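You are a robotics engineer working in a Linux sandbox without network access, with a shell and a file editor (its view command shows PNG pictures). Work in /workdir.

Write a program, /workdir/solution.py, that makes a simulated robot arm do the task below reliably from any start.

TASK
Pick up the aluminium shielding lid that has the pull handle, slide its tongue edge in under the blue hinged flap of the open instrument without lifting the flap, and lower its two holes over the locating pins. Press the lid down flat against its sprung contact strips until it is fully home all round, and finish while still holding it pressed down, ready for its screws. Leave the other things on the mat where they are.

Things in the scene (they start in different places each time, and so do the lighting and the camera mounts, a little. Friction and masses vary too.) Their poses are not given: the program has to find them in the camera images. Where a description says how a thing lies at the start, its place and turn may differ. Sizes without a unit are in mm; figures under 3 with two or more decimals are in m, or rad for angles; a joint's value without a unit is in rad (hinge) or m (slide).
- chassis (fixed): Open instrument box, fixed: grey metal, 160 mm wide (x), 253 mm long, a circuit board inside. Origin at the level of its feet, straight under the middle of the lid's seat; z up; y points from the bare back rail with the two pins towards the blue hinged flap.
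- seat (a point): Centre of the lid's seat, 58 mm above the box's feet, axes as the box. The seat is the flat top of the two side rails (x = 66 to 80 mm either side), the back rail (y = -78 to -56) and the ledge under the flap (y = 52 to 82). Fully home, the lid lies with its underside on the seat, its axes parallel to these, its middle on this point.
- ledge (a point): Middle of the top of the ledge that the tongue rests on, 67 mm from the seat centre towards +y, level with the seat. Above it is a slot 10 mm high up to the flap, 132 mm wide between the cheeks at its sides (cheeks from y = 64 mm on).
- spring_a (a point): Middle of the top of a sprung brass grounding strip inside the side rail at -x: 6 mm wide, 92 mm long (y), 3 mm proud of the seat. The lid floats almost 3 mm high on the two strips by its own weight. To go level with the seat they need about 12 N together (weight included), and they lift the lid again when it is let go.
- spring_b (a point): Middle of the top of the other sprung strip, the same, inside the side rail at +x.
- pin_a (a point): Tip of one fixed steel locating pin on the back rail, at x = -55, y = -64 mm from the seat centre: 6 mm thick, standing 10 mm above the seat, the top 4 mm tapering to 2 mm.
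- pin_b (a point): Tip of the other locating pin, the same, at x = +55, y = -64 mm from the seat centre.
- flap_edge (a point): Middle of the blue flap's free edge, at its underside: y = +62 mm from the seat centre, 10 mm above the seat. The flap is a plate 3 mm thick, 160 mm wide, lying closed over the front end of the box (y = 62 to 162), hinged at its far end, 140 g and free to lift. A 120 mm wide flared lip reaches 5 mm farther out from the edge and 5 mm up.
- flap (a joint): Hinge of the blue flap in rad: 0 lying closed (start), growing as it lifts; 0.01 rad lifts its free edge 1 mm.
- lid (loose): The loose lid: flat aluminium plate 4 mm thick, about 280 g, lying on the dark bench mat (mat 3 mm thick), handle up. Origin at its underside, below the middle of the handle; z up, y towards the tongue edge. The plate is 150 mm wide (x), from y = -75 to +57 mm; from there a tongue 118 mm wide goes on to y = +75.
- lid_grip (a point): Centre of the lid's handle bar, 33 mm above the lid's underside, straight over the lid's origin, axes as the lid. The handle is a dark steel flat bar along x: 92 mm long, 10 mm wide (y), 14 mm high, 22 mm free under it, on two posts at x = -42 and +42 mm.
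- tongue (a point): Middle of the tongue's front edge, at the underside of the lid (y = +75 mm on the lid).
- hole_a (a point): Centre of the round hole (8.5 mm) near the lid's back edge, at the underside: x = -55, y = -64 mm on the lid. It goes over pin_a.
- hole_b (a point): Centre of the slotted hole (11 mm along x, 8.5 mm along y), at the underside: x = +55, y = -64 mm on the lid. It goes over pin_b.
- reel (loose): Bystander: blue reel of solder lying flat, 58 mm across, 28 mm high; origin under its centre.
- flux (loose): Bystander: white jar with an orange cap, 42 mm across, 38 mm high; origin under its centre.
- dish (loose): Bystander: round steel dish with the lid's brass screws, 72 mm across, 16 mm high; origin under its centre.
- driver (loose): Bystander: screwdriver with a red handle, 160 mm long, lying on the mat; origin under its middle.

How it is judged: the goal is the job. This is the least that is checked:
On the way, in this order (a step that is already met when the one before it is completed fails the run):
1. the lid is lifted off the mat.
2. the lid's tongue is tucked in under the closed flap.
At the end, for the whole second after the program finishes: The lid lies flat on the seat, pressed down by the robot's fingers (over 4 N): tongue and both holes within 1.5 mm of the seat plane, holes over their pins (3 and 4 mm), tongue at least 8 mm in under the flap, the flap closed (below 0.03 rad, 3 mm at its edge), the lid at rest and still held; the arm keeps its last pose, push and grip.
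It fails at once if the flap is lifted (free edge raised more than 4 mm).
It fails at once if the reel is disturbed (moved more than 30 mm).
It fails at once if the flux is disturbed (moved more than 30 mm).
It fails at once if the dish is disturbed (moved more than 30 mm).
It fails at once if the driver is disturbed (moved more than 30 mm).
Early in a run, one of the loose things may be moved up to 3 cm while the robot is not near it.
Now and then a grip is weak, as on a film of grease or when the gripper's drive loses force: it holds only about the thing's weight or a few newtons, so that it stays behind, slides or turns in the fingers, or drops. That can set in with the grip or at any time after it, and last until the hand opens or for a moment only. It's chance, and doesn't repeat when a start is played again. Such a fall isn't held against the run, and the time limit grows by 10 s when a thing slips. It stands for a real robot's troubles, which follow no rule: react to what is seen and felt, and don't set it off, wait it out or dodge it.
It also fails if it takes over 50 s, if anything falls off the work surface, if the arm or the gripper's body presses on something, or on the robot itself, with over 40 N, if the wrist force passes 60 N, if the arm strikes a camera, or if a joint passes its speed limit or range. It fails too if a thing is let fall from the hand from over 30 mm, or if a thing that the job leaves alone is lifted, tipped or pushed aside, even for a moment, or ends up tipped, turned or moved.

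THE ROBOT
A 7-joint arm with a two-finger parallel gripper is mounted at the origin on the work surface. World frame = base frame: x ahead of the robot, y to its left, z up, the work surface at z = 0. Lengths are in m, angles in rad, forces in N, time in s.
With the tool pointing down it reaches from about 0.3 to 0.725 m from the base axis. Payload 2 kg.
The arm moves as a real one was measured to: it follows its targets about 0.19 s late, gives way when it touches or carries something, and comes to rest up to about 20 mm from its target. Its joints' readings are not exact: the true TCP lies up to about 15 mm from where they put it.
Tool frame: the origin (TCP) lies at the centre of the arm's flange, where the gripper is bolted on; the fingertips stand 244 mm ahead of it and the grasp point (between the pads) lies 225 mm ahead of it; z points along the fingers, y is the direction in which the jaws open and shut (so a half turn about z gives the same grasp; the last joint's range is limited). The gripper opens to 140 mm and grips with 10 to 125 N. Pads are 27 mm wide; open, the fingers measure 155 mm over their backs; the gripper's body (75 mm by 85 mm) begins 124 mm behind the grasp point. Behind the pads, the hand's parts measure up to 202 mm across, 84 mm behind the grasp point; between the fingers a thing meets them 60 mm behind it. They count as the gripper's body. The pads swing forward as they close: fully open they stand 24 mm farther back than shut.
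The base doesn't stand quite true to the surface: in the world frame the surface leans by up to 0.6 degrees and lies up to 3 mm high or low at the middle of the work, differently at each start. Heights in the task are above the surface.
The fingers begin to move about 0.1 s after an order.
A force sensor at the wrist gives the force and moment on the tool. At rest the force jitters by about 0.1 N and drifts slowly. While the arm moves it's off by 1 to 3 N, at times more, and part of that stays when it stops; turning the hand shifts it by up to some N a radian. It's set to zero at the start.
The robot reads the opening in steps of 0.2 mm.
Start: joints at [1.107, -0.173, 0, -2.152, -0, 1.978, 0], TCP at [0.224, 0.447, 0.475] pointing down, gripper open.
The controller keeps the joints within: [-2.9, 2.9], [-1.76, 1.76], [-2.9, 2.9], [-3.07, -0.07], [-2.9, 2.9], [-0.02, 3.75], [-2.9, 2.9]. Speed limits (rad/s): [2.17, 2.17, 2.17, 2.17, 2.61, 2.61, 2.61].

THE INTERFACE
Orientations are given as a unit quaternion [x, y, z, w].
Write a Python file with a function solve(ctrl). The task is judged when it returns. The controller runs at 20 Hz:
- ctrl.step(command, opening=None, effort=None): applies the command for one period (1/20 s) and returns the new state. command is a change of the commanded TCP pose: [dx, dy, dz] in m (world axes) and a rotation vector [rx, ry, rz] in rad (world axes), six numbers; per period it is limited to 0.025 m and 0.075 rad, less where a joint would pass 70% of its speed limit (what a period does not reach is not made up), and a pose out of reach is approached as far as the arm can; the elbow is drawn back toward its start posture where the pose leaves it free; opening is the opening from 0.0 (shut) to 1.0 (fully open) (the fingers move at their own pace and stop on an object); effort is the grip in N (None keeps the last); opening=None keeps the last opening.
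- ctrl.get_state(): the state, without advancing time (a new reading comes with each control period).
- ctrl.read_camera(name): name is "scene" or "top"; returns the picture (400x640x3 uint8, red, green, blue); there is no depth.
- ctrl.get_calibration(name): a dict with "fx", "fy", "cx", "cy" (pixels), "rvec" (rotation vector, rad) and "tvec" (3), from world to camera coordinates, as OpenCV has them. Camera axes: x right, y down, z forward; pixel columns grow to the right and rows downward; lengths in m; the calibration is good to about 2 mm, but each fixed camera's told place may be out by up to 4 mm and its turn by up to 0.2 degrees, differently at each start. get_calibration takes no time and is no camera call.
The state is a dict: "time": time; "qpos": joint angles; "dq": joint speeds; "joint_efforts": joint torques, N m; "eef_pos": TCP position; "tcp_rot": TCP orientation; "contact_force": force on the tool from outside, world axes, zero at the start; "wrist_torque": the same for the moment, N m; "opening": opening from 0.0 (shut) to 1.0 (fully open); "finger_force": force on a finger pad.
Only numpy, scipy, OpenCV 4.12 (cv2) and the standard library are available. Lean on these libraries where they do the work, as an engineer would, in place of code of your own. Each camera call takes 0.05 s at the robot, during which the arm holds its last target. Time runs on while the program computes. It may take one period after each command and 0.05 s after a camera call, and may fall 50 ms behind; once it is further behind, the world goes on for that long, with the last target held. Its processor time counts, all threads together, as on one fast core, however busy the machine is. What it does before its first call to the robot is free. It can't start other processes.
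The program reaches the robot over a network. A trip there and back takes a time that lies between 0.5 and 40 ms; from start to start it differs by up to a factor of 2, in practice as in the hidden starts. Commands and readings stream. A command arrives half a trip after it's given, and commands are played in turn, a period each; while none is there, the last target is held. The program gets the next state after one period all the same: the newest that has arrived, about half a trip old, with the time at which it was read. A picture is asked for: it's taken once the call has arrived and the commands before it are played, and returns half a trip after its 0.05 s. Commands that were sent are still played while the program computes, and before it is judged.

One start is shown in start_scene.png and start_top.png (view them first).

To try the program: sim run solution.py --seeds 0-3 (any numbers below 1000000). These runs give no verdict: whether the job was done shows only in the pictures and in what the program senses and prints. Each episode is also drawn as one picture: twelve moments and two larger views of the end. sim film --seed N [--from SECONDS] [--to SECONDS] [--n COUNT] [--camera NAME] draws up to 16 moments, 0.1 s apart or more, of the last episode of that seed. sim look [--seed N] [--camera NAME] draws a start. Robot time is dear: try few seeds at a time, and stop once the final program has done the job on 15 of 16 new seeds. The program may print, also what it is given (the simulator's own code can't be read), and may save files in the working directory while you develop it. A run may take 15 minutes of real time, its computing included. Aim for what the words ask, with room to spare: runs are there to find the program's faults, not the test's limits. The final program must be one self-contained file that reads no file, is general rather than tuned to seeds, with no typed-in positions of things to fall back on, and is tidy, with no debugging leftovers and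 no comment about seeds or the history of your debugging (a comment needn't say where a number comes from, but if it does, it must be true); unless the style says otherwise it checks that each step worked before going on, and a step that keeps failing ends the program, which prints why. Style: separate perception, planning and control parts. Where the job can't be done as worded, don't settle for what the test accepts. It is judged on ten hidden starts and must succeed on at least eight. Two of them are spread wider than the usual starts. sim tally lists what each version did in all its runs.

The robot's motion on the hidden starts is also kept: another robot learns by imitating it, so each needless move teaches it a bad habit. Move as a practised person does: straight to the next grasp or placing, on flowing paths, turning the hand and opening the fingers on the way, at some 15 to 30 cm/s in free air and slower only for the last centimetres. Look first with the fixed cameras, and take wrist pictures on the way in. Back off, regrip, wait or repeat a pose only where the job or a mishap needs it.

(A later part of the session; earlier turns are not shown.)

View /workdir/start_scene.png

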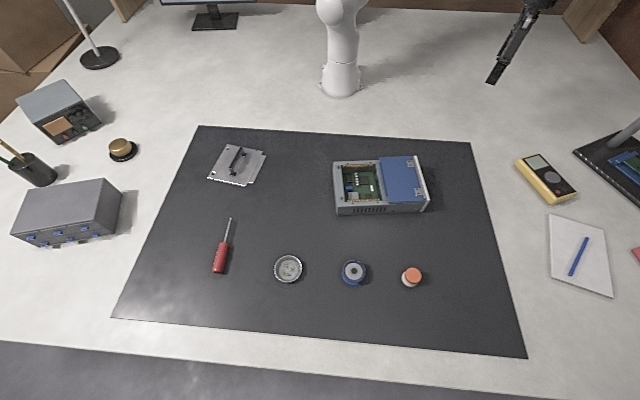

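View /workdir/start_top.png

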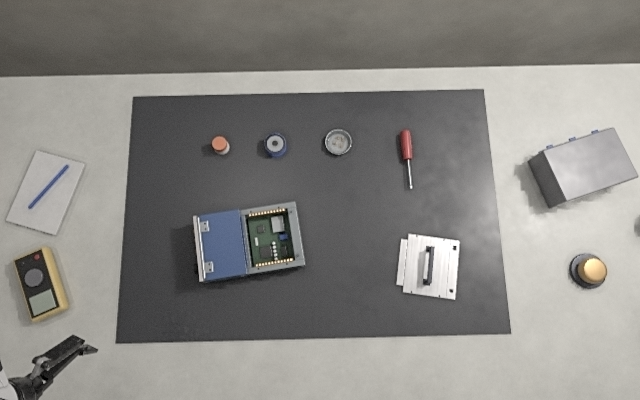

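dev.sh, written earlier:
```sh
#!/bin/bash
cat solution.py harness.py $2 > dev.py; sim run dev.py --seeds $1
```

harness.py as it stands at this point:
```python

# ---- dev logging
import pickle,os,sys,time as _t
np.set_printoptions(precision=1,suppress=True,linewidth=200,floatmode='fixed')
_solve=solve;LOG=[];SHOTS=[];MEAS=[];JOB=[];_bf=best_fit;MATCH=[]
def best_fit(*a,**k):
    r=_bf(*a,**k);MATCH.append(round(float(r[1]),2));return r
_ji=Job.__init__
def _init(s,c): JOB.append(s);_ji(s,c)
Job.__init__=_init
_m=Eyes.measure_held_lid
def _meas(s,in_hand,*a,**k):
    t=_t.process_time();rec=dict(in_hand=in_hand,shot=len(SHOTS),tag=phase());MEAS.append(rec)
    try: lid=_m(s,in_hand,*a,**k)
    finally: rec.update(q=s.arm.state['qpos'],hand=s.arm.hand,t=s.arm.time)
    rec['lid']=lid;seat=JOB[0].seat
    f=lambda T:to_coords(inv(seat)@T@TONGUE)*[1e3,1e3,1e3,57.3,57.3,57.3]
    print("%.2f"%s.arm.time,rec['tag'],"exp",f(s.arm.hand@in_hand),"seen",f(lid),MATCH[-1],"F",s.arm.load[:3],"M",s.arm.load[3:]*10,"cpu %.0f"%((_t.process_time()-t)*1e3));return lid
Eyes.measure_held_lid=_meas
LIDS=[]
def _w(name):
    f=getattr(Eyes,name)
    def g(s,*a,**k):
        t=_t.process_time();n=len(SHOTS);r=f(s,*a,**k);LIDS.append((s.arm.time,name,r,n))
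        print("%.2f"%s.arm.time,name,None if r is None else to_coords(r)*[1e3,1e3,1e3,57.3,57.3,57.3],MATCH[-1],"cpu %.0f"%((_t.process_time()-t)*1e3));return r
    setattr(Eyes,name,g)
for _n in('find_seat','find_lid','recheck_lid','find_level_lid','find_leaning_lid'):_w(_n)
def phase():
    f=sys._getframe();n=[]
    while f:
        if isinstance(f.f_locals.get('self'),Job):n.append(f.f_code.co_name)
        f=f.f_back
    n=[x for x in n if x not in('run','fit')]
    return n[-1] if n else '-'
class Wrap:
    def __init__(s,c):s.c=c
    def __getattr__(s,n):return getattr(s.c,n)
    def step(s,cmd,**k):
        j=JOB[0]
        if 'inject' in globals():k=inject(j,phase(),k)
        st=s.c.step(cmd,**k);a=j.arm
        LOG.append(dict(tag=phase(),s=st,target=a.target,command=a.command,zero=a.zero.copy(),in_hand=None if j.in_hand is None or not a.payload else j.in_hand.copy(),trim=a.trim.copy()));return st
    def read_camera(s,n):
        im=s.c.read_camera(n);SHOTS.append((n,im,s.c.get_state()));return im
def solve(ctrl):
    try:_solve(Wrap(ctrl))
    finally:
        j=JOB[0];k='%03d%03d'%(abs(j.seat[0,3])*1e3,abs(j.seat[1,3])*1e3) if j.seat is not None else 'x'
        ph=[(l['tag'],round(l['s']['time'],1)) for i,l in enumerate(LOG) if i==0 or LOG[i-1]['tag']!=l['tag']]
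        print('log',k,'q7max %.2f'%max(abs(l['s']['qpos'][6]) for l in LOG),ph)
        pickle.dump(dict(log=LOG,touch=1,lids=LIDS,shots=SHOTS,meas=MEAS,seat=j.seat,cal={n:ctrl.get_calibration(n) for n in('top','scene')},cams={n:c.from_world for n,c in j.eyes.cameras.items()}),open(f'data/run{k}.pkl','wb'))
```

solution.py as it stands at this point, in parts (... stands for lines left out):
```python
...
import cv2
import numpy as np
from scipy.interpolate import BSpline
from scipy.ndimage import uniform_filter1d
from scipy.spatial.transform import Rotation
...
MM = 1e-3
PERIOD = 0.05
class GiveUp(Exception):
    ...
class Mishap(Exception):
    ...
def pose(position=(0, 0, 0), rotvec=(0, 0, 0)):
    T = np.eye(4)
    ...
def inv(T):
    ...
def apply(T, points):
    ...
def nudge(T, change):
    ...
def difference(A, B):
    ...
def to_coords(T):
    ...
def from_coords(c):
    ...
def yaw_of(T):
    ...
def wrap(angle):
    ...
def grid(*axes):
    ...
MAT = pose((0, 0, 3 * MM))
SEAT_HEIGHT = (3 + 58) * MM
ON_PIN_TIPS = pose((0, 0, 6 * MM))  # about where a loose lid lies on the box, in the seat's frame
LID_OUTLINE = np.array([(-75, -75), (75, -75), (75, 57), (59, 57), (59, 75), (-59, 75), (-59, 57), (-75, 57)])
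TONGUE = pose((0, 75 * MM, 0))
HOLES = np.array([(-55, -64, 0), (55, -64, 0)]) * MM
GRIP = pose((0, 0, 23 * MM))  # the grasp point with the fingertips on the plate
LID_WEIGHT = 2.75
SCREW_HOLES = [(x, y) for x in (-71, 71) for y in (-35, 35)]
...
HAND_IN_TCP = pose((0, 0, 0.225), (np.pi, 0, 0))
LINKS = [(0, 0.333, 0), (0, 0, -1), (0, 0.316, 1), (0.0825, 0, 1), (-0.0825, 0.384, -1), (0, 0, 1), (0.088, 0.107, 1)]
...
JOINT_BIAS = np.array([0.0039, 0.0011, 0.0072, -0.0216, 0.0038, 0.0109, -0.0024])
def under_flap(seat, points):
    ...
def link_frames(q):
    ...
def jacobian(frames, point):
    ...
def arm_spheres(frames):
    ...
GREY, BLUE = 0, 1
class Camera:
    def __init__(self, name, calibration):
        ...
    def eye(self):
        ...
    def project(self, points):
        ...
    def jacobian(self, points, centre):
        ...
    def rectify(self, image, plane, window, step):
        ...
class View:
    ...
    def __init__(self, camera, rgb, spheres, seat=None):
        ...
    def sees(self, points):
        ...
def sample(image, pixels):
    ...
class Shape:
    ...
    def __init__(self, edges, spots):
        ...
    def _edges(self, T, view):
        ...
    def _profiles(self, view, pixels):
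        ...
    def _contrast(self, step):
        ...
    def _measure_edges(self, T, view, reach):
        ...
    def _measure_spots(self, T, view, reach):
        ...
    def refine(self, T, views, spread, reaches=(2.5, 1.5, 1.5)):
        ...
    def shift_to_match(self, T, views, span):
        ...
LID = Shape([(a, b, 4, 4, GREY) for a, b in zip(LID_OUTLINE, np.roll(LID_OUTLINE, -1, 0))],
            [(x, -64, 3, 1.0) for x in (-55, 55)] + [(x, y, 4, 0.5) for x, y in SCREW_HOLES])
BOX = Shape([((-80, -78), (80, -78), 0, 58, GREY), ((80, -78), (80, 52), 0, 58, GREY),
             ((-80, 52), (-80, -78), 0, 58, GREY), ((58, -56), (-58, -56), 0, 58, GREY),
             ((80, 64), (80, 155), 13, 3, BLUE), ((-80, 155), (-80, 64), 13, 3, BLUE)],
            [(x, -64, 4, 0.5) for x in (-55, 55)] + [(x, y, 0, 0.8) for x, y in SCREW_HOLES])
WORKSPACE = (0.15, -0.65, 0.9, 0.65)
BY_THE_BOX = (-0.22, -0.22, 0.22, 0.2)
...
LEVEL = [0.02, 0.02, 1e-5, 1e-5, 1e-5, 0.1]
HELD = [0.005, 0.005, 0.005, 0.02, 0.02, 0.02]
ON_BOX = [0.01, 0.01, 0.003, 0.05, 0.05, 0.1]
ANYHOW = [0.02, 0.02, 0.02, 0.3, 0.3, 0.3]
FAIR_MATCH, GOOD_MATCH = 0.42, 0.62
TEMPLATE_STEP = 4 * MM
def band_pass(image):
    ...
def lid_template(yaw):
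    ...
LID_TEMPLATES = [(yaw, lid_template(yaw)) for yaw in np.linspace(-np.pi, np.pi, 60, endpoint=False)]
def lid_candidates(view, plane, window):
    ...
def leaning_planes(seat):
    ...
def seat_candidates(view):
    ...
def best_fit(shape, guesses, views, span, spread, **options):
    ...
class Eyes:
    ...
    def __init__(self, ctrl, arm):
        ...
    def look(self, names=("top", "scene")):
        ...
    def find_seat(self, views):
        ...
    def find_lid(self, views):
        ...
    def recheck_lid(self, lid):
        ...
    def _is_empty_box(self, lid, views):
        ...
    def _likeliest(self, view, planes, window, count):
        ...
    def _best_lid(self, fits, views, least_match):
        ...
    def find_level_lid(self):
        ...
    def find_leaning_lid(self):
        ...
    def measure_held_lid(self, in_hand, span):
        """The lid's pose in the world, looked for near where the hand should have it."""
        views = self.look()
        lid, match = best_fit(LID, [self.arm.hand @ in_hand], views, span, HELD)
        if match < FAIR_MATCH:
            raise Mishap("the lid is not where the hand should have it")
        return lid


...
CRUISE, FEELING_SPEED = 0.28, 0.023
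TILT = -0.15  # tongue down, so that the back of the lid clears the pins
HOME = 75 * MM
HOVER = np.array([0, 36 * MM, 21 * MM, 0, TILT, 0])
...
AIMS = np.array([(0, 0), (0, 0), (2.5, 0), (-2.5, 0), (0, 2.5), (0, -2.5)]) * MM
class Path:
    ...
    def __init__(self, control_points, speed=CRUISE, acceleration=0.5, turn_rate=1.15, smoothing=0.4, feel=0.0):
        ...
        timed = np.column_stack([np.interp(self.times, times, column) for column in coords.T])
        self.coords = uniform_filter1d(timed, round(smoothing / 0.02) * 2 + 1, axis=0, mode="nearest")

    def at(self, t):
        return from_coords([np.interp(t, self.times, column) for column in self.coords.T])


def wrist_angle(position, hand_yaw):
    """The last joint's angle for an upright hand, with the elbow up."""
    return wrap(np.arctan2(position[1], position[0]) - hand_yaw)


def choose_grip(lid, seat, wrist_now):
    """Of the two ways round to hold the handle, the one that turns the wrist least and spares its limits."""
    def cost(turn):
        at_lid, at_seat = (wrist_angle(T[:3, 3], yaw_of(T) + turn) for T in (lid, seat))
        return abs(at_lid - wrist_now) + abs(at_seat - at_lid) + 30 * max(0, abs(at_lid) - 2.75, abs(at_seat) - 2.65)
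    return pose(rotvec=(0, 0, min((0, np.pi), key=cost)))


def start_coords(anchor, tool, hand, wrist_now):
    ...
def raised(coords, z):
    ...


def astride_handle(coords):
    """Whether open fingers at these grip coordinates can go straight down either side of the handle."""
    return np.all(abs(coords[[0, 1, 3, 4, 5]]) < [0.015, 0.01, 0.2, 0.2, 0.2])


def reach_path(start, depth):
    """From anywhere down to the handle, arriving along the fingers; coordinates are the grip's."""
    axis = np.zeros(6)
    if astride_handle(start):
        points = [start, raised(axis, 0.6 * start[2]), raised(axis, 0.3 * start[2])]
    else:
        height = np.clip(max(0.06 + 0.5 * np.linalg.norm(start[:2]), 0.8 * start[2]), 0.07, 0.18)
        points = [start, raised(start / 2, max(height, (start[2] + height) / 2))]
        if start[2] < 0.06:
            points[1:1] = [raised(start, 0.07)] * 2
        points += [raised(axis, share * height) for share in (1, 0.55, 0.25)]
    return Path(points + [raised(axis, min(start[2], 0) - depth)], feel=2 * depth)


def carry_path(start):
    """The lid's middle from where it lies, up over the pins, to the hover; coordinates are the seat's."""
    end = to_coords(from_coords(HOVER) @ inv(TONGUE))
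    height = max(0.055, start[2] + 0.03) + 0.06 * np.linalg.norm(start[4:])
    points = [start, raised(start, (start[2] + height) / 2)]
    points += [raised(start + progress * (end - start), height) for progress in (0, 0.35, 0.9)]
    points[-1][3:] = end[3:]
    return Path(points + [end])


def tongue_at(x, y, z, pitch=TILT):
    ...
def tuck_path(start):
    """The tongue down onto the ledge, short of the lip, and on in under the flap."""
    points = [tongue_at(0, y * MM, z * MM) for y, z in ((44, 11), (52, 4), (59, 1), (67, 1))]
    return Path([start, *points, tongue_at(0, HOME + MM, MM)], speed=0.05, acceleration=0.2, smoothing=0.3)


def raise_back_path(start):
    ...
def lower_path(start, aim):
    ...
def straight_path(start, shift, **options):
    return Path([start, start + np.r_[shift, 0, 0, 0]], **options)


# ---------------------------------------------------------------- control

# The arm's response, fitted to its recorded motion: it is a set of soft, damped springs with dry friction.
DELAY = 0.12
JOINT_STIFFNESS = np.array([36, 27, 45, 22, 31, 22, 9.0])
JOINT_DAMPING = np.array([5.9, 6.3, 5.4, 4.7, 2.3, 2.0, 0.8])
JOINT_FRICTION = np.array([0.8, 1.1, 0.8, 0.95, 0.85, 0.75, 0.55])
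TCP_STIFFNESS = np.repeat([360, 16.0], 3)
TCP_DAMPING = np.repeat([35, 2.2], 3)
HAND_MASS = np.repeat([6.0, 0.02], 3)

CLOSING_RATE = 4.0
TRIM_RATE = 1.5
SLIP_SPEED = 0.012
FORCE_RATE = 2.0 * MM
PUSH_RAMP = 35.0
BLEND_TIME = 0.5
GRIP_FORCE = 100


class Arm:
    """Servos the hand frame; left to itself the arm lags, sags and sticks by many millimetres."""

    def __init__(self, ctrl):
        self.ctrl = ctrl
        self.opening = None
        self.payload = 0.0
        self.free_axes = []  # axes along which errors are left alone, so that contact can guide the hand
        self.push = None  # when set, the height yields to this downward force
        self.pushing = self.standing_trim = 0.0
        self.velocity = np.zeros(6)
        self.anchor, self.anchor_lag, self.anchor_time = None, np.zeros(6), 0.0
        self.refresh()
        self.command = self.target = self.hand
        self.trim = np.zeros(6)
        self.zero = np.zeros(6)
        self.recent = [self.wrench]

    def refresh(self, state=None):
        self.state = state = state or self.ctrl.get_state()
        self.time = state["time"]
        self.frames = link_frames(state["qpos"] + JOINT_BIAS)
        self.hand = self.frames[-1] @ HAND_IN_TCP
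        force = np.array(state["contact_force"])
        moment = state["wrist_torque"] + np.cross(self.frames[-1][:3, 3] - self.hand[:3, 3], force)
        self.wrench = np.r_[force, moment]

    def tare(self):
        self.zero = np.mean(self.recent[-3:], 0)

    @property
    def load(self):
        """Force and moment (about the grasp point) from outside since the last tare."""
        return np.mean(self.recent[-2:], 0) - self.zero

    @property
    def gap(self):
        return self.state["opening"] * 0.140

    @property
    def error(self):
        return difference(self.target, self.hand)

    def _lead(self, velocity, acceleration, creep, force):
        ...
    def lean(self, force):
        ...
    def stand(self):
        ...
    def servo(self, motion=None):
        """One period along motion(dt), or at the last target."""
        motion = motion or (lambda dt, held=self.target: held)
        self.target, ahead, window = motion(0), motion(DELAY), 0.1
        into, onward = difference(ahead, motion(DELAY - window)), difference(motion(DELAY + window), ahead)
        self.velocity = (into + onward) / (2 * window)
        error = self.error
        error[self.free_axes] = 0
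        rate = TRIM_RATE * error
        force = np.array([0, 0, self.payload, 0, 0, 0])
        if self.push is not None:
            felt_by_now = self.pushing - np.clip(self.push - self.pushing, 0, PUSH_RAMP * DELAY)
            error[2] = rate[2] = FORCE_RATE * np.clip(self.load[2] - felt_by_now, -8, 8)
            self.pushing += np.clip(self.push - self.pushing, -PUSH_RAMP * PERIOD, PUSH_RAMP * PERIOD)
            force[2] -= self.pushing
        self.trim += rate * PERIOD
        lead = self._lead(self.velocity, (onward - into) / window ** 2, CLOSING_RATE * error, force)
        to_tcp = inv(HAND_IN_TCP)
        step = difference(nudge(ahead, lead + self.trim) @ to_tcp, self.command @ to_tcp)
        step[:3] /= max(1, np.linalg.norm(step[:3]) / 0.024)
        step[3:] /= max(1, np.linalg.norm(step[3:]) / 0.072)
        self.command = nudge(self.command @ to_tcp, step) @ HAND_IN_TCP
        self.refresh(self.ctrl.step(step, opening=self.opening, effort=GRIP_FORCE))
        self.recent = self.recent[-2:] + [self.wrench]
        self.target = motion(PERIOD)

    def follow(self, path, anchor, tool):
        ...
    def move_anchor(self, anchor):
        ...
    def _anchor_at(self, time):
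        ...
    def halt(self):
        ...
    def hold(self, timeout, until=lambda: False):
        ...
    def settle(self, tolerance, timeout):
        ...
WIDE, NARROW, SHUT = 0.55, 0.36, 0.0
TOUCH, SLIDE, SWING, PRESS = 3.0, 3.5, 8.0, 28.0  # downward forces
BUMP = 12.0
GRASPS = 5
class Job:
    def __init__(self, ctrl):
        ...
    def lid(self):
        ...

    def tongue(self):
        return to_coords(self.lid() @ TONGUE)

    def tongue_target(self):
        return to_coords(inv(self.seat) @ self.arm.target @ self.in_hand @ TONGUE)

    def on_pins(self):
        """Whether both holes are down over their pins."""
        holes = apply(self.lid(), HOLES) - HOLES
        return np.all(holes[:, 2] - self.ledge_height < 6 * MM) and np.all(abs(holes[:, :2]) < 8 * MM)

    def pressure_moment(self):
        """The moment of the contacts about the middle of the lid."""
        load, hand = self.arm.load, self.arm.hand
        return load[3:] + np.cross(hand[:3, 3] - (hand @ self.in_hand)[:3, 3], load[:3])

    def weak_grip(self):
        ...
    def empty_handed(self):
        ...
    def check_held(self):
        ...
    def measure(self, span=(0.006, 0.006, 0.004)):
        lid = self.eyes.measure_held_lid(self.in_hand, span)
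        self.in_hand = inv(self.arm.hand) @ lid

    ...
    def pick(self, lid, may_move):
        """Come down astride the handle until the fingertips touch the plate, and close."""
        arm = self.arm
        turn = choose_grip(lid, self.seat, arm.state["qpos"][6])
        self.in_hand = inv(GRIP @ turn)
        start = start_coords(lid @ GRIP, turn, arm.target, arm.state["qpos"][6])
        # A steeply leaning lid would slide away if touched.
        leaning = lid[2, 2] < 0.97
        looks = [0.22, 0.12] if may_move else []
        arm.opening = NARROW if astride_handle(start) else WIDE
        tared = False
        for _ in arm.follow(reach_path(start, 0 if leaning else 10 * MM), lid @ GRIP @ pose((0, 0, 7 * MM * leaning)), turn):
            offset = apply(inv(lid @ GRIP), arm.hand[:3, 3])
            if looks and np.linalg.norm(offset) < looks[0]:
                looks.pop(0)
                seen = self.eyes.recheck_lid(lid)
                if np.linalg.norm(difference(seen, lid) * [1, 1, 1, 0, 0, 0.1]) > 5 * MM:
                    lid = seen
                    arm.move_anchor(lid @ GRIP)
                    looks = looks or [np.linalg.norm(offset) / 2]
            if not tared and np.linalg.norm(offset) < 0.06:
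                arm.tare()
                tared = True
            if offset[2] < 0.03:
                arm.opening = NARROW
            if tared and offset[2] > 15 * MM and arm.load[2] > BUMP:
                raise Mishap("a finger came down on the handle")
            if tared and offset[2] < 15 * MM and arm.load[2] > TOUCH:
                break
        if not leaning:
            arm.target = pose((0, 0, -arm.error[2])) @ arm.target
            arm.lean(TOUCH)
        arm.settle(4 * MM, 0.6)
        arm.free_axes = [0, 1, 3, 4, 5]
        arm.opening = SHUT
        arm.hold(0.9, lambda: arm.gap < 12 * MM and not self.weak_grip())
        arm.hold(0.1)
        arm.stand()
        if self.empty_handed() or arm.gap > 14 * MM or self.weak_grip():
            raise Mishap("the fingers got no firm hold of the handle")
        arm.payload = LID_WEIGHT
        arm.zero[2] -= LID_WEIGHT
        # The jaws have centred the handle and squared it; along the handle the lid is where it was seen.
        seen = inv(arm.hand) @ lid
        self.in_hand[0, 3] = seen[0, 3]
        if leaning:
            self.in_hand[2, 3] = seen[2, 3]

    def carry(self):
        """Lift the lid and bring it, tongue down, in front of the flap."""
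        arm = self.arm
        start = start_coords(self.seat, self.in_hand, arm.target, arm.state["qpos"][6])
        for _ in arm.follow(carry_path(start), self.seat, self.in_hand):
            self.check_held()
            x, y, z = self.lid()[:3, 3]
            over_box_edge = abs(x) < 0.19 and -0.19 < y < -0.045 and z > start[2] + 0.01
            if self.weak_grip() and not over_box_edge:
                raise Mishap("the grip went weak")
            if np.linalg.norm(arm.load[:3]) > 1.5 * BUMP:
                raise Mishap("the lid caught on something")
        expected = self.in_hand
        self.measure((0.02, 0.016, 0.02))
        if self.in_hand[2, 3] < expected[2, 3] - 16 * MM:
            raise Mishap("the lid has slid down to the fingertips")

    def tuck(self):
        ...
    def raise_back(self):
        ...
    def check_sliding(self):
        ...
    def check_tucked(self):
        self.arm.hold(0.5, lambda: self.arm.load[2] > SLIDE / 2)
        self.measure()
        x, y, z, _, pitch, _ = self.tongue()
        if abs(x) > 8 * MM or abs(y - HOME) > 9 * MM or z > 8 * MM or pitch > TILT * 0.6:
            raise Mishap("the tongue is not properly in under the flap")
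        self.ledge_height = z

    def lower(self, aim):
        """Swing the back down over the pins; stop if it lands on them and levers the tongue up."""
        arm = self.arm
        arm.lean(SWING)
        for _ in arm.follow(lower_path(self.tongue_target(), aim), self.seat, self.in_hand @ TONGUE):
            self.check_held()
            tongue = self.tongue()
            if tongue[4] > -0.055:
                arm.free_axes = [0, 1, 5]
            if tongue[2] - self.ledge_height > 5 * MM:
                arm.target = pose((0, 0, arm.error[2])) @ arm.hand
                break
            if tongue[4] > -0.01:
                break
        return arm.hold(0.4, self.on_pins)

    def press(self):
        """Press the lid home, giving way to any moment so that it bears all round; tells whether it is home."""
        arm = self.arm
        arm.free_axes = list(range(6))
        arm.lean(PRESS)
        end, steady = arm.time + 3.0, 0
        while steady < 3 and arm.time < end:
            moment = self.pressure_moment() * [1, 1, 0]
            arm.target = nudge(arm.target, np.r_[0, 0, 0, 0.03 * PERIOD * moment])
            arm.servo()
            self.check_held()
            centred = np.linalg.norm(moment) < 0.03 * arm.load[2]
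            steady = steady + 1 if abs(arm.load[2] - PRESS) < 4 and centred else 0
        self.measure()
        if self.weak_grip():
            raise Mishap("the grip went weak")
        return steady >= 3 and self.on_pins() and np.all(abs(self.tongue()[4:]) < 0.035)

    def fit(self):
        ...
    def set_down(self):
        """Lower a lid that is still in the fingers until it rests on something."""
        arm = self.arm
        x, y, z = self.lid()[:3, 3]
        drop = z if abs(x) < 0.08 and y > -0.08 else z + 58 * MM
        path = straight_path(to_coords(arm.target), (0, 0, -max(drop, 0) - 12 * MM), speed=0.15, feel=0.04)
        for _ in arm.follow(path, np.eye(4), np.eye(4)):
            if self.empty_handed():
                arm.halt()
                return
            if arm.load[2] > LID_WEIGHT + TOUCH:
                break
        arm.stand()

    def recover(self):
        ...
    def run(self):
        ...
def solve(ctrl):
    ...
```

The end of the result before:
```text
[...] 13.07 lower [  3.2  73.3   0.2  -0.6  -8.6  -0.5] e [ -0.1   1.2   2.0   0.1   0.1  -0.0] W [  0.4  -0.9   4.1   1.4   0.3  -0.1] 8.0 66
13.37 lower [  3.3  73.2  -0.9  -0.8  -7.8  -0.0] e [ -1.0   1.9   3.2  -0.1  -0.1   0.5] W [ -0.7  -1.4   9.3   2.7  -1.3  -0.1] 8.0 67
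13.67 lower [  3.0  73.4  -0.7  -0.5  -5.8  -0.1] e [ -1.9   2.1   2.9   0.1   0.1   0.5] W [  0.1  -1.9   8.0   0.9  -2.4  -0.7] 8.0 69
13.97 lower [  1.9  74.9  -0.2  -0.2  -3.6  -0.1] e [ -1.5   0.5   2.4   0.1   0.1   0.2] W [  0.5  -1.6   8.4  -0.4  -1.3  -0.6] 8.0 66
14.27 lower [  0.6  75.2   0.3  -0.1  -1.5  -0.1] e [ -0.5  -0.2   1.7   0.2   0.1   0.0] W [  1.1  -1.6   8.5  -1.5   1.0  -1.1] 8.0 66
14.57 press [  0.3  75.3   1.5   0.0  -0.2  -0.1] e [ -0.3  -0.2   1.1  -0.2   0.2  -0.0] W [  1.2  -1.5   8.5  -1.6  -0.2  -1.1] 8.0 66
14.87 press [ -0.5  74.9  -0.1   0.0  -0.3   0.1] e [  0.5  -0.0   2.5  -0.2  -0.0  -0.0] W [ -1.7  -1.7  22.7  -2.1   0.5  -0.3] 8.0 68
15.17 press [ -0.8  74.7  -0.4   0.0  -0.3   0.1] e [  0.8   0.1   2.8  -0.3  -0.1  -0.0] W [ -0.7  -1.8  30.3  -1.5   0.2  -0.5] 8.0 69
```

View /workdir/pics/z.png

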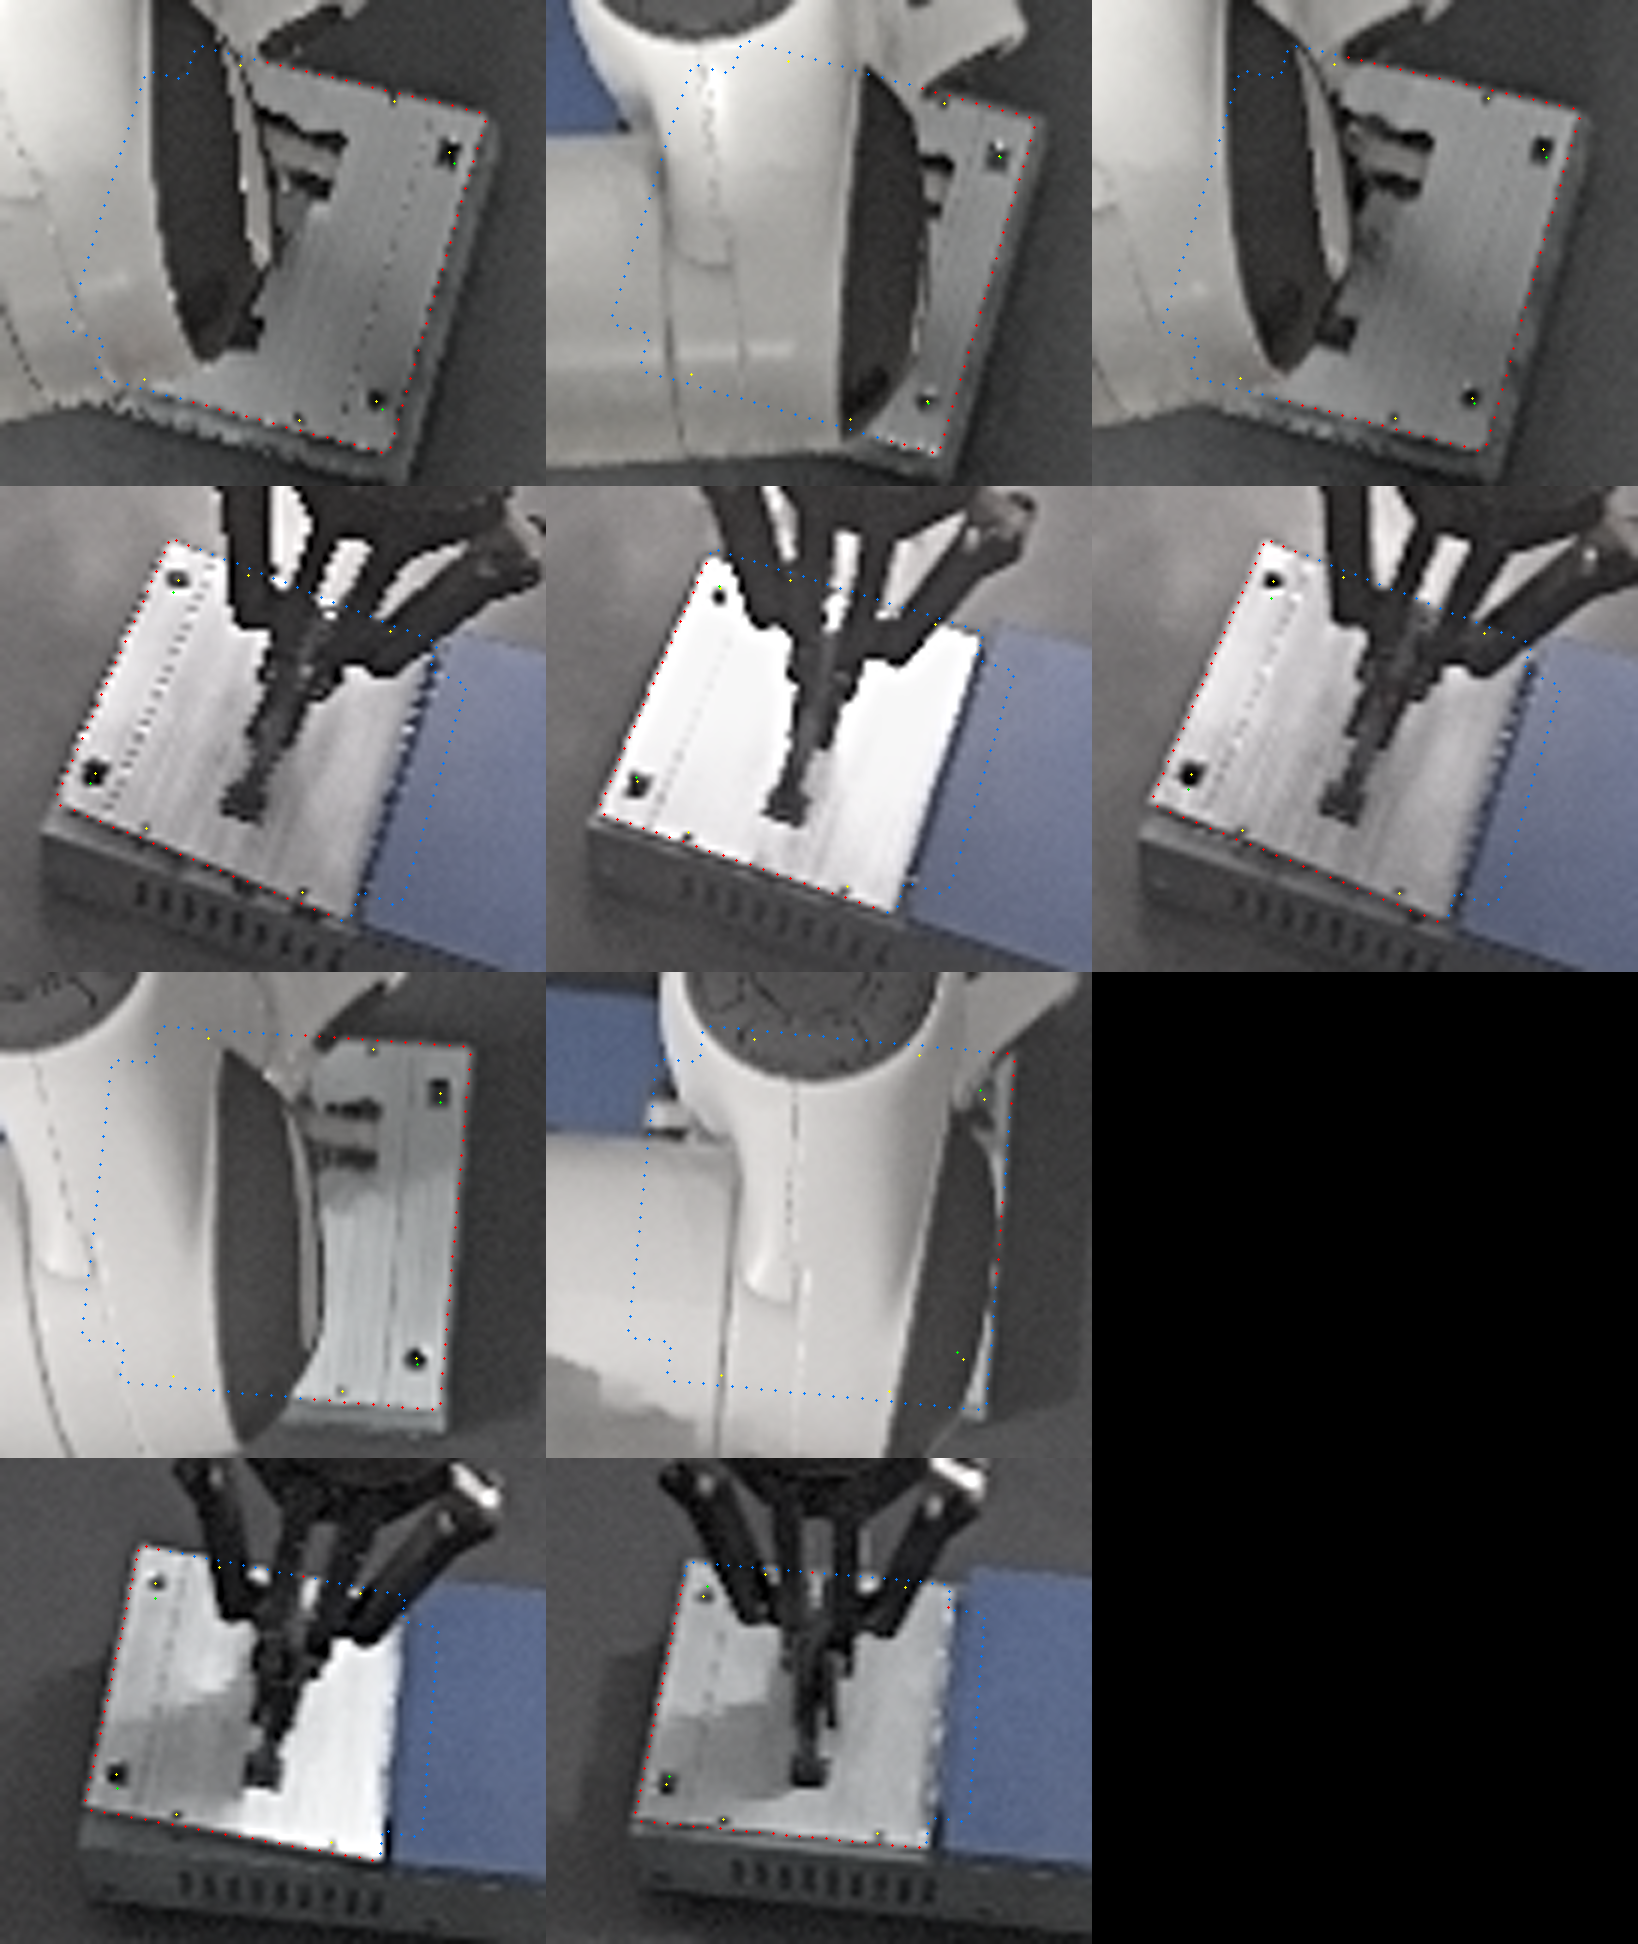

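```bash
cd /workdir; python3 - <<'E'
s=open('solution.py').read()
def rep(a,b):
    global s
    assert s.count(a)==1,a
    s=s.replace(a,b)
def span(a,b,new):
    global s
    i=s.index(a);j=s.index(b,i) if b else len(s);s=s[:i]+new+s[j:]
span("def choose_grip","def reach_path",'''def hand_turn(hand, wrist_now, goal):
    """How far the hand yaws on its way to goal, going the way round that the wrist allows."""
    return bearing(goal) - bearing(hand) - (wrist_angle(goal) - wrist_now)


def choose_grip(hand, wrist_now, lid, seat):
    """Of the two ways round to hold the handle, the one with the least turning that spares the wrist's limits."""
    def cost(turn):
        at_lid, at_seat = lid @ turn, seat @ turn
        turning = 0.5 * abs(hand_turn(hand, wrist_now, at_lid)) + abs(hand_turn(at_lid, wrist_angle(at_lid), at_seat))
        return turning + 30 * max(0, abs(wrist_angle(at_lid)) - 2.8, abs(wrist_angle(at_seat)) - 2.7)
    return min((pose(), pose(rotvec=(0, 0, np.pi))), key=cost)


def start_coords(anchor, tool, hand, wrist_now):
    """The tool's coordinates in the anchor's frame, its yaw unwound so that going to zero suits the wrist."""
    start = to_coords(inv(anchor) @ hand @ tool)
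    turn = hand_turn(hand, wrist_now, anchor @ inv(tool))
    start[3] = wrap(start[3] + turn) - turn
    return start


def raised(coords, z):
    return np.r_[coords[:2], z, coords[3:]]


def astride_handle(coords):
    """Whether open fingers at these grip coordinates can go straight down either side of the handle."""
    return np.all(abs(coords[[0, 1, 3, 4, 5]]) < [0.015, 0.01, 0.2, 0.2, 0.2])


''')
span("def wrist_angle","def hand_turn",'''def bearing(T):
    return np.arctan2(T[1, 3], T[0, 3])


def wrist_angle(hand):
    """The last joint's angle for a nearly upright hand, with the elbow up."""
    return wrap(bearing(hand) - yaw_of(hand))


''')
rep('choose_grip(lid, self.seat, arm.state["qpos"][6])','choose_grip(arm.target, arm.wrist, lid, self.seat)')
s=s.replace('arm.state["qpos"][6]','arm.wrist')
rep('''    @property
    def error(self):''','''    @property
    def wrist(self):
        return self.state["qpos"][6]

    @property
    def error(self):''')
rep('''    points += [raised(start + progress * (end - start), height) for progress in (0, 0.35, 0.9)]
''','''    beside_box = start[2] < 0 and np.linalg.norm(start[:2]) < 0.23
    shares = (0, 0, 0.35, 0.9) if beside_box else (0, 0.35, 0.9)
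    points += [raised(start + share * (end - start), height) for share in shares]
''')
rep("((44, 11), (52, 4), (59, 1), (67, 1))","((44, 12), (52, 5), (59, 2), (67, 1))")
rep('''        """The lid's pose in the world, looked for near where the hand should have it."""''','''        """The lid's pose in the world, looked for near where the hand should have it, or None."""''')
rep('''        if match < FAIR_MATCH:
            raise Mishap("the lid is not where the hand should have it")
        return lid
''','''        return lid if match > FAIR_MATCH else None
''')
rep('''        lid = self.eyes.measure_held_lid(self.in_hand, span)
        self.in_hand = inv(self.arm.hand) @ lid
''','''        """Update how the lid sits in the hand; tells whether it was seen."""
        lid = self.eyes.measure_held_lid(self.in_hand, span)
        if lid is not None:
            self.in_hand = inv(self.arm.hand) @ lid
        return lid is not None
''')
rep('''        self.measure((0.02, 0.016, 0.02))
''','''        if not self.measure((0.02, 0.016, 0.02)):
            raise Mishap("the lid is not where the hand should have it")
''')
span("    def on_pins","    def pressure_moment",'''    def on_pins(self, height=7.5 * MM):
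        """Whether both holes are over their pins and down to this height; the pins' tips are at 10 mm."""
        holes = apply(self.lid(), HOLES) - HOLES
        return np.all(holes[:, 2] - self.ledge_height < height) and np.all(abs(holes[:, :2]) < 8 * MM)

    def slant(self):
        return abs(self.tongue()[4:]).max()

''')
rep("centred = np.linalg.norm(moment) < 0.03 * arm.load[2]","centred = abs(moment).max() < 0.03 * arm.load[2]")
span('''        self.measure()
        if self.weak_grip():''',"    def fit",'''        # Touch and joints tell the height best; the look would show a lid that has turned in the fingers.
        home = steady >= 3 and self.on_pins(4.5 * MM) and self.slant() < 0.03
        self.measure()
        if self.weak_grip():
            raise Mishap("the grip went weak")
        return home and self.slant() < 0.045

''')
rep('''        arm.lean(SWING)
        for _''','''        for _''')
rep('''            if tongue[4] > -0.055:
''','''            if tongue[4] > -0.08:
                arm.lean(SWING)
            if tongue[4] > -0.055:
''')
rep('''            force[2] -= self.pushing
''','''            force[2] -= self.pushing
            force[:2] += SLIDING_FRICTION * self.pushing * np.tanh(error[:2] / (2 * MM))
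''')
rep("PUSH_RAMP = 35.0\n","PUSH_RAMP = 35.0\nSLIDING_FRICTION = 0.2\n")
rep("looks = [0.22, 0.12] if may_move else []","look_at = 0.13 if may_move else 0.0")
span("            if looks and","            if not tared",'''            distance = np.linalg.norm(offset)
            if distance < look_at:
                seen, look_at = self.eyes.recheck_lid(lid), 0.0
                if np.linalg.norm(difference(seen, lid) * [1, 1, 1, 0, 0, 0.1]) > 5 * MM:
                    lid, look_at = seen, 0.6 * distance  # it may be moving still
                    arm.move_anchor(lid @ GRIP)
''')
rep("not tared and np.linalg.norm(offset) < 0.06","not tared and distance < 0.06")
rep('''            x, y, z = self.lid()[:3, 3]
            over_box_edge = abs(x) < 0.19 and -0.19 < y < -0.045 and z > start[2] + 0.01
            if self.weak_grip() and not over_box_edge:
''','''            # Half over the box there is nowhere to set the lid down, so a weak grip has to carry on.
            x, y = self.lid()[:2, 3]
            half_over_box = abs(x) < 0.19 and -0.19 < y < -0.045 and np.hypot(x - start[0], y - start[1]) > 0.012
            if self.weak_grip() and not half_over_box:
''')
span("        drop = z if","        arm.stand()\n\n    def recover",'''        floor = 0.0 if abs(x) < 0.08 and y > -0.08 else -58 * MM
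        path = straight_path(to_coords(arm.target), (0, 0, min(floor - z, 0) - 12 * MM), speed=0.15, feel=0.03)
        for _ in arm.follow(path, np.eye(4), np.eye(4)):
            if self.empty_handed():
                arm.halt()
                return
            near_floor = self.lid()[2, 3] - floor < 30 * MM
            if arm.load[2] > (LID_WEIGHT + TOUCH if near_floor else BUMP):
                break
''')
open('solution.py','w').write(s)
h=open('harness.py').read()
h=h.replace("    rec['lid']=lid;","    if lid is None: print('NOT SEEN',rec['tag'],MATCH[-1]);return None\n    rec['lid']=lid;")
open('harness.py','w').write(h)
E
printf '\nAIMS[0]=(0,-.008)\n' > inj_pin.py; ./dev.sh 20-20 inj_pin.py; ./dev.sh 1-2;  ./dev.sh 9-11
```

```text
seed 20: ran (17.79 s, 0.12 s of it while the program computed)
  peaks (forces smoothed over 0.04 s; joint_speed as a share of its limit): {'wrist_N': 30.49, 'joint_speed': 0.36}
  printed:
    0.13 find_seat [523.1  94.0  61.0   0.7   0.0  -0.0] 0.78 cpu 55
    0.13 find_lid [ 422.2 -386.8    3.0  -63.4   -0.0   -0.0] 0.85 cpu 87
    3.87 recheck_lid [ 419.0 -410.4    3.0  -63.5   -0.0   -0.0] 0.83 cpu 16
    4.18 recheck_lid [ 419.1 -410.5    3.0  -63.5   -0.0   -0.0] 0.82 cpu 30
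    9.03 carry exp [ 0.1 34.5 20.2 -0.2 -8.6  0.1] seen [-3.6 33.0 19.7  0.2 -8.9  0.1] 0.75 F [-1.5  2.4  0.0] M [-2.1 -3.0 -0.6] cpu 53
    10.86 tuck exp [ 0.5 75.5 -2.7 -0.0 -8.7 -0.2] seen [ 1.5 73.2 -1.3 -0.2 -8.1 -0.4] 0.72 F [ 0.3 -0.3  3.0] M [ 2.7 -0.6 -0.0] cpu 35
    The lid is not home; lifting its back for another try.
    14.20 raise_back exp [ 0.5 74.1 -0.8 -0.2 -8.7 -0.1] seen [ 0.6 75.1  0.5 -0.3 -8.7 -0.7] 0.75 F [ 0.1 -0.1  2.0] M [ 2.6 -0.8  0.2] cpu 33
    16.48 press exp [-0.4 75.0 -0.4 -0.1 -0.3  0.1] seen [-1.1 73.7  1.2  1.0 -0.1 -0.2] 0.67 F [-2.1  0.1 24.3] M [-4.8 -4.2  0.3] cpu 39
    The lid is home, held down with 24 N.
    log 523094 q7max 0.40 [('pick', 0.3), ('carry', 5.6), ('tuck', 9.1), ('lower', 10.9), ('raise_back', 12.7), ('lower', 14.2), ('press', 15.8)]
seed 20 drawn, picture: /workdir/pics/film_37_20.png
1 run
seed 1: stopped at 50.00 s: out of time (50.0 s, 0.12 s of it while the program computed)
  peaks (forces smoothed over 0.04 s; joint_speed as a share of its limit): {'wrist_N': 34.99, 'joint_speed': 0.7}
  printed:
    0.12 find_seat [537.4  60.7  61.0  15.3   0.0  -0.0] 0.75 cpu 73
    0.12 find_lid [ 550.3 -285.9    3.0  150.0   -0.0   -0.0] 0.87 cpu 76
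    3.71 recheck_lid [ 574.1 -295.5    3.0  149.9   -0.0   -0.0] 0.83 cpu 28
    4.03 recheck_lid [ 574.1 -295.4    3.0  149.9   -0.0   -0.0] 0.77 cpu 38
    9.21 carry exp [-13.7  27.8  22.9   3.7  -7.3   0.8] seen [-19.9  26.2  32.6   4.7  -4.0  -0.0] 0.67 F [ 2.3  2.0 -0.0] M [-0.6  4.2 -0.4] cpu 48
    11.24 tuck exp [-1.0 73.0  6.6  0.0 -9.0  0.1] seen [ 3.1 81.2  3.6 -0.1 -9.6 -0.1] 0.82 F [ 1.6 -3.2  3.1] M [-3.9 -0.2  3.3] cpu 36
    16.02 press exp [-2.2 75.9  3.1  0.3  0.7 -0.2] seen [-0.5 75.6  2.5  0.2  0.9 -0.6] 0.81 F [ 3.1  0.2 21.8] M [ 2.6 -4.2  1.3] cpu 35
    The lid is not home; lifting its back for another try.
    17.85 raise_back exp [-1.4 75.3  4.5 -0.4 -8.6  0.6] seen [-3.1 76.8  3.2 -0.4 -9.3  1.0] 0.78 F [0.3 1.2 2.2] M [ 1.9 -0.2  0.1] cpu 28
    22.63 press exp [-2.1 76.1  2.0  0.1  0.6 -0.2] seen [-1.1 74.1  1.9  0.1  0.8 -0.6] 0.82 F [ 0.5 -0.4 26.6] M [ 2.9 -1.5 -0.0] cpu 29
    The lid is not home; lifting its back for another try.
    24.42 raise_back exp [ 0.5 73.3  2.9 -0.4 -8.9  0.2] seen [-0.9 75.6  1.6 -0.6 -9.1  0.5] 0.78 F [-0.0  0.7  2.5] M [ 2.5 -0.1  0.2] cpu 33
    29.15 press exp [-0.5 76.5  0.7  0.1  0.3 -0.1] seen [ 1.7 74.1  1.5  0.1  0.6 -0.3] 0.8 F [ 2.4  0.7 20.5] M [ 3.1 -1.8  0.1] cpu 33
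    The lid is not home; lifting its back for another try.
    30.93 raise_back exp [ 1.5 72.8  2.7 -0.3 -8.9  0.2] seen [-0.3 73.9  2.2 -0.2 -9.2  0.4] 0.81 F [-0.0  0.8  3.1] M [ 2.9 -0.3  0.3] cpu 29
    35.67 press exp [-2.8 75.9  1.6  0.3  0.5 -0.4] seen [-1.5 74.5  2.2  0.3  0.8 -0.7] 0.81 F [ 3.5  0.9 22.2] M [ 3.0 -3.1  0.3] cpu 29
    The lid is not home; lifting its back for another try.
    37.50 raise_back exp [ 0.1 74.4  3.1 -0.5 -8.7  0.4] seen [-0.6 76.2  2.9 -0.6 -8.9  0.7] 0.8 F [0.4 1.4 2.8] M [ 1.8 -0.1  0.1] cpu 37
    42.18 press exp [-1.5 77.0  1.7  0.2  0.3 -0.3] seen [-0.5 75.7  1.7  0.3  0.5 -0.7] 0.79 F [ 4.1  0.4 21.5] M [ 2.9 -3.9  0.4] cpu 38
    The lid is not home; lifting its back for another try.
    43.96 raise_back exp [ 0.5 73.6  3.1 -0.3 -8.8  0.2] seen [-1.7 75.7  2.0 -0.2 -9.1  0.5] 0.76 F [0.3 1.1 2.9] M [2.5 0.7 0.1] cpu 26
    48.69 press exp [-2.9 75.0 -0.6  0.2 -2.4 -0.0] seen [-1.1 73.3 -0.3  0.2 -1.9 -0.6] 0.84 F [ 1.6 -0.9 23.6] M [ 8.7 -1.9 -0.1] cpu 36
    The lid is not home; lifting its back for another try.
    log 537060 q7max 2.87 [('pick', 0.3), ('carry', 5.5), ('tuck', 9.3), ('lower', 11.3), ('press', 12.9), ('raise_back', 16.1), ('lower', 17.9), ('press', 19.6), ('raise_back', 22.7), ('lower', 24.5), ('press', 26.1), ('raise_back', 29.2), ('lower', 31.0), ('press', 32.6), ('raise_back', 35.7), ('lower', 37.5), ('press', 39.1), ('raise_back', 42.2), ('lower', 44.0), ('press', 45.6), ('raise_back', 48.7)]
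seed 2: ran (16.84 s, 0.37 s of it while the program computed)
  peaks (forces smoothed over 0.04 s; joint_speed as a share of its limit): {'wrist_N': 29.65, 'joint_speed': 0.36}
  printed:
    0.12 find_seat [500.9  52.2  61.0 -14.1   0.0  -0.0] 0.76 cpu 59
    0.12 find_lid [ 610.8 -253.4    3.0  -55.5    0.0   -0.0] 0.87 cpu 88
    3.72 recheck_lid [ 626.1 -241.1    3.0  -55.4    0.0   -0.0] 0.67 cpu 31
    4.03 recheck_lid [ 626.2 -241.1    3.0  -55.4    0.0   -0.0] 0.67 cpu 30
    Mishap at 5.8 s: the grip went weak.
    7.02 find_level_lid [ 633.8 -239.8    3.0  -54.8    0.0   -0.0] 0.58 cpu 179
    11.05 carry exp [-2.7 35.8 20.5  0.3 -8.6  0.1] seen [ 1.9 38.5 22.2  0.5 -8.2 -0.1] 0.82 F [ 0.2 -0.2 -0.6] M [ 4.5 -0.9  0.2] cpu 38
    12.88 tuck exp [ 0.8 75.9  0.7  0.0 -8.6 -0.3] seen [ 1.7 75.1  0.1 -0.2 -8.4 -0.2] 0.77 F [-0.0  0.0  3.7] M [ 3.0 -2.3  0.1] cpu 35
    15.47 press exp [-0.5 73.6 -1.2 -0.3 -0.3  0.1] seen [ 1.2 73.9 -0.2 -0.2 -0.0  0.3] 0.68 F [-2.2 -1.5 29.2] M [ 0.5 -3.2 -0.4] cpu 44
    The lid is home, held down with 29 N.
    log 500052 q7max 0.57 [('pick', 0.3), ('carry', 5.6), ('recover', 5.9), ('pick', 7.2), ('carry', 8.3), ('tuck', 11.1), ('lower', 12.9), ('press', 14.4)]
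seed 1 drawn, picture: /workdir/pics/film_39_1.png
seed 2 drawn, picture: /workdir/pics/film_39_2.png
2 run
seed 9: ran (13.25 s, 0.12 s of it while the program computed)
  peaks (forces smoothed over 0.04 s; joint_speed as a share of its limit): {'wrist_N': 27.87, 'joint_speed': 0.38}
  printed:
    0.12 find_seat [621.4 -43.9  61.0   9.4   0.0   0.0] 0.76 cpu 68
    0.12 find_lid [ 507.9 -240.7    3.0   19.3   -0.0    0.0] 0.86 cpu 92
    3.50 recheck_lid [ 526.0 -232.5    3.0   19.3   -0.0    0.0] 0.79 cpu 23
    3.82 recheck_lid [ 526.1 -232.7    3.0   19.6   -0.0    0.0] 0.73 cpu 26
    7.74 carry exp [ 1.8 36.7 20.6 -0.2 -8.7 -0.1] seen [ 0.7 37.0 23.7  0.0 -7.4  0.1] 0.9 F [ 0.1  0.8 -0.0] M [2.2 0.6 0.3] cpu 60
    9.57 tuck exp [ 1.2 76.2  1.1  0.1 -8.6 -0.1] seen [ 2.0 75.6  0.0 -0.0 -8.3  0.5] 0.81 F [ 0.3 -0.6  4.0] M [ 1.5 -0.0 -0.1] cpu 42
    11.94 press exp [-1.2 74.8 -1.8 -0.0 -0.2  0.1] seen [-1.6 74.1 -1.7  0.7  0.1  0.2] 0.68 F [ 1.3 -1.9 31.0] M [1.1 5.8 0.8] cpu 34
    The lid is home, held down with 31 N.
    log 621043 q7max 0.88 [('pick', 0.3), ('carry', 5.3), ('tuck', 7.8), ('lower', 9.6), ('press', 11.1)]
seed 10: ran (14.6 s, 0.17 s of it while the program computed)
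  peaks (forces smoothed over 0.04 s; joint_speed as a share of its limit): {'wrist_N': 27.91, 'joint_speed': 0.65}
  printed:
    0.12 find_seat [638.2  83.3  61.0 -12.3   0.0  -0.0] 0.78 cpu 80
    0.12 find_lid [ 450.8 -377.3    3.0   69.6   -0.0   -0.0] 0.85 cpu 116
    3.91 recheck_lid [ 456.2 -397.3    3.0   69.6    0.0   -0.0] 0.8 cpu 25
    4.17 recheck_lid [ 456.4 -397.1    3.0   69.4    0.0    0.0] 0.78 cpu 21
    9.05 carry exp [ 1.1 35.5 20.8 -0.4 -8.8 -0.2] seen [-0.8 34.6 23.1 -0.3 -7.3  0.4] 0.8 F [-0.3 -0.1  0.6] M [4.3 0.1 0.0] cpu 59
    10.88 tuck exp [ 0.1 75.9  3.6  0.1 -8.6 -0.2] seen [ 0.4 75.9  1.6 -0.1 -8.9 -0.5] 0.76 F [ 0.2 -0.2  4.2] M [ 2.4  0.1 -0.2] cpu 42
    13.30 press exp [-0.7 74.4 -0.5 -0.2 -0.3  0.2] seen [ 1.0 75.2  1.1 -0.1 -0.1 -0.3] 0.76 F [-1.4 -1.3 31.1] M [-0.8 -0.3  0.1] cpu 23
    The lid is home, held down with 31 N.
    log 638083 q7max 2.13 [('pick', 0.3), ('carry', 5.7), ('tuck', 9.1), ('lower', 10.9), ('press', 12.5)]
seed 11: ran (16.07 s, 0.08 s of it while the program computed)
  peaks (forces smoothed over 0.04 s; joint_speed as a share of its limit): {'wrist_N': 29.81, 'joint_speed': 0.38}
  printed:
    0.12 find_seat [573.1  37.4  61.0 -16.1   0.0  -0.0] 0.85 cpu 48
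    0.12 find_lid [ 451.8 -328.6    3.0 -178.4   -0.0    0.0] 0.86 cpu 64
    4.42 recheck_lid [ 444.0 -302.5    3.0 -178.4   -0.0    0.0] 0.75 cpu 26
    4.75 recheck_lid [ 443.8 -302.5    3.0 -178.4   -0.0    0.0] 0.72 cpu 30
    10.53 carry exp [-0.3 33.9 20.6  0.4 -8.7  0.1] seen [-6.4 33.4 24.6  0.7 -9.3  0.9] 0.8 F [-0.9  1.1  0.4] M [ 2.2 -1.6  0.3] cpu 47
    12.42 tuck exp [ 0.3 76.3 -0.7 -0.1 -8.5 -0.1] seen [ 1.8 74.7 -1.8  0.0 -8.1  0.1] 0.8 F [-0.7 -0.4  3.7] M [ 2.3 -1.7  0.1] cpu 39
    14.76 press exp [-1.7 75.6 -1.9  0.1 -0.4  0.1] seen [-1.2 76.0  3.6 -0.2 -0.7  0.9] 0.73 F [-1.9  0.1 31.8] M [-4.2  2.8 -0.8] cpu 34
    The lid is home, held down with 32 N.
    log 573037 q7max 2.49 [('pick', 0.3), ('carry', 6.4), ('tuck', 10.6), ('lower', 12.5), ('press', 13.9)]
seed 9 drawn, picture: /workdir/pics/film_42_9.png
seed 10 drawn, picture: /workdir/pics/film_42_10.png
seed 11 drawn, picture: /workdir/pics/film_42_11.png
3 run
```

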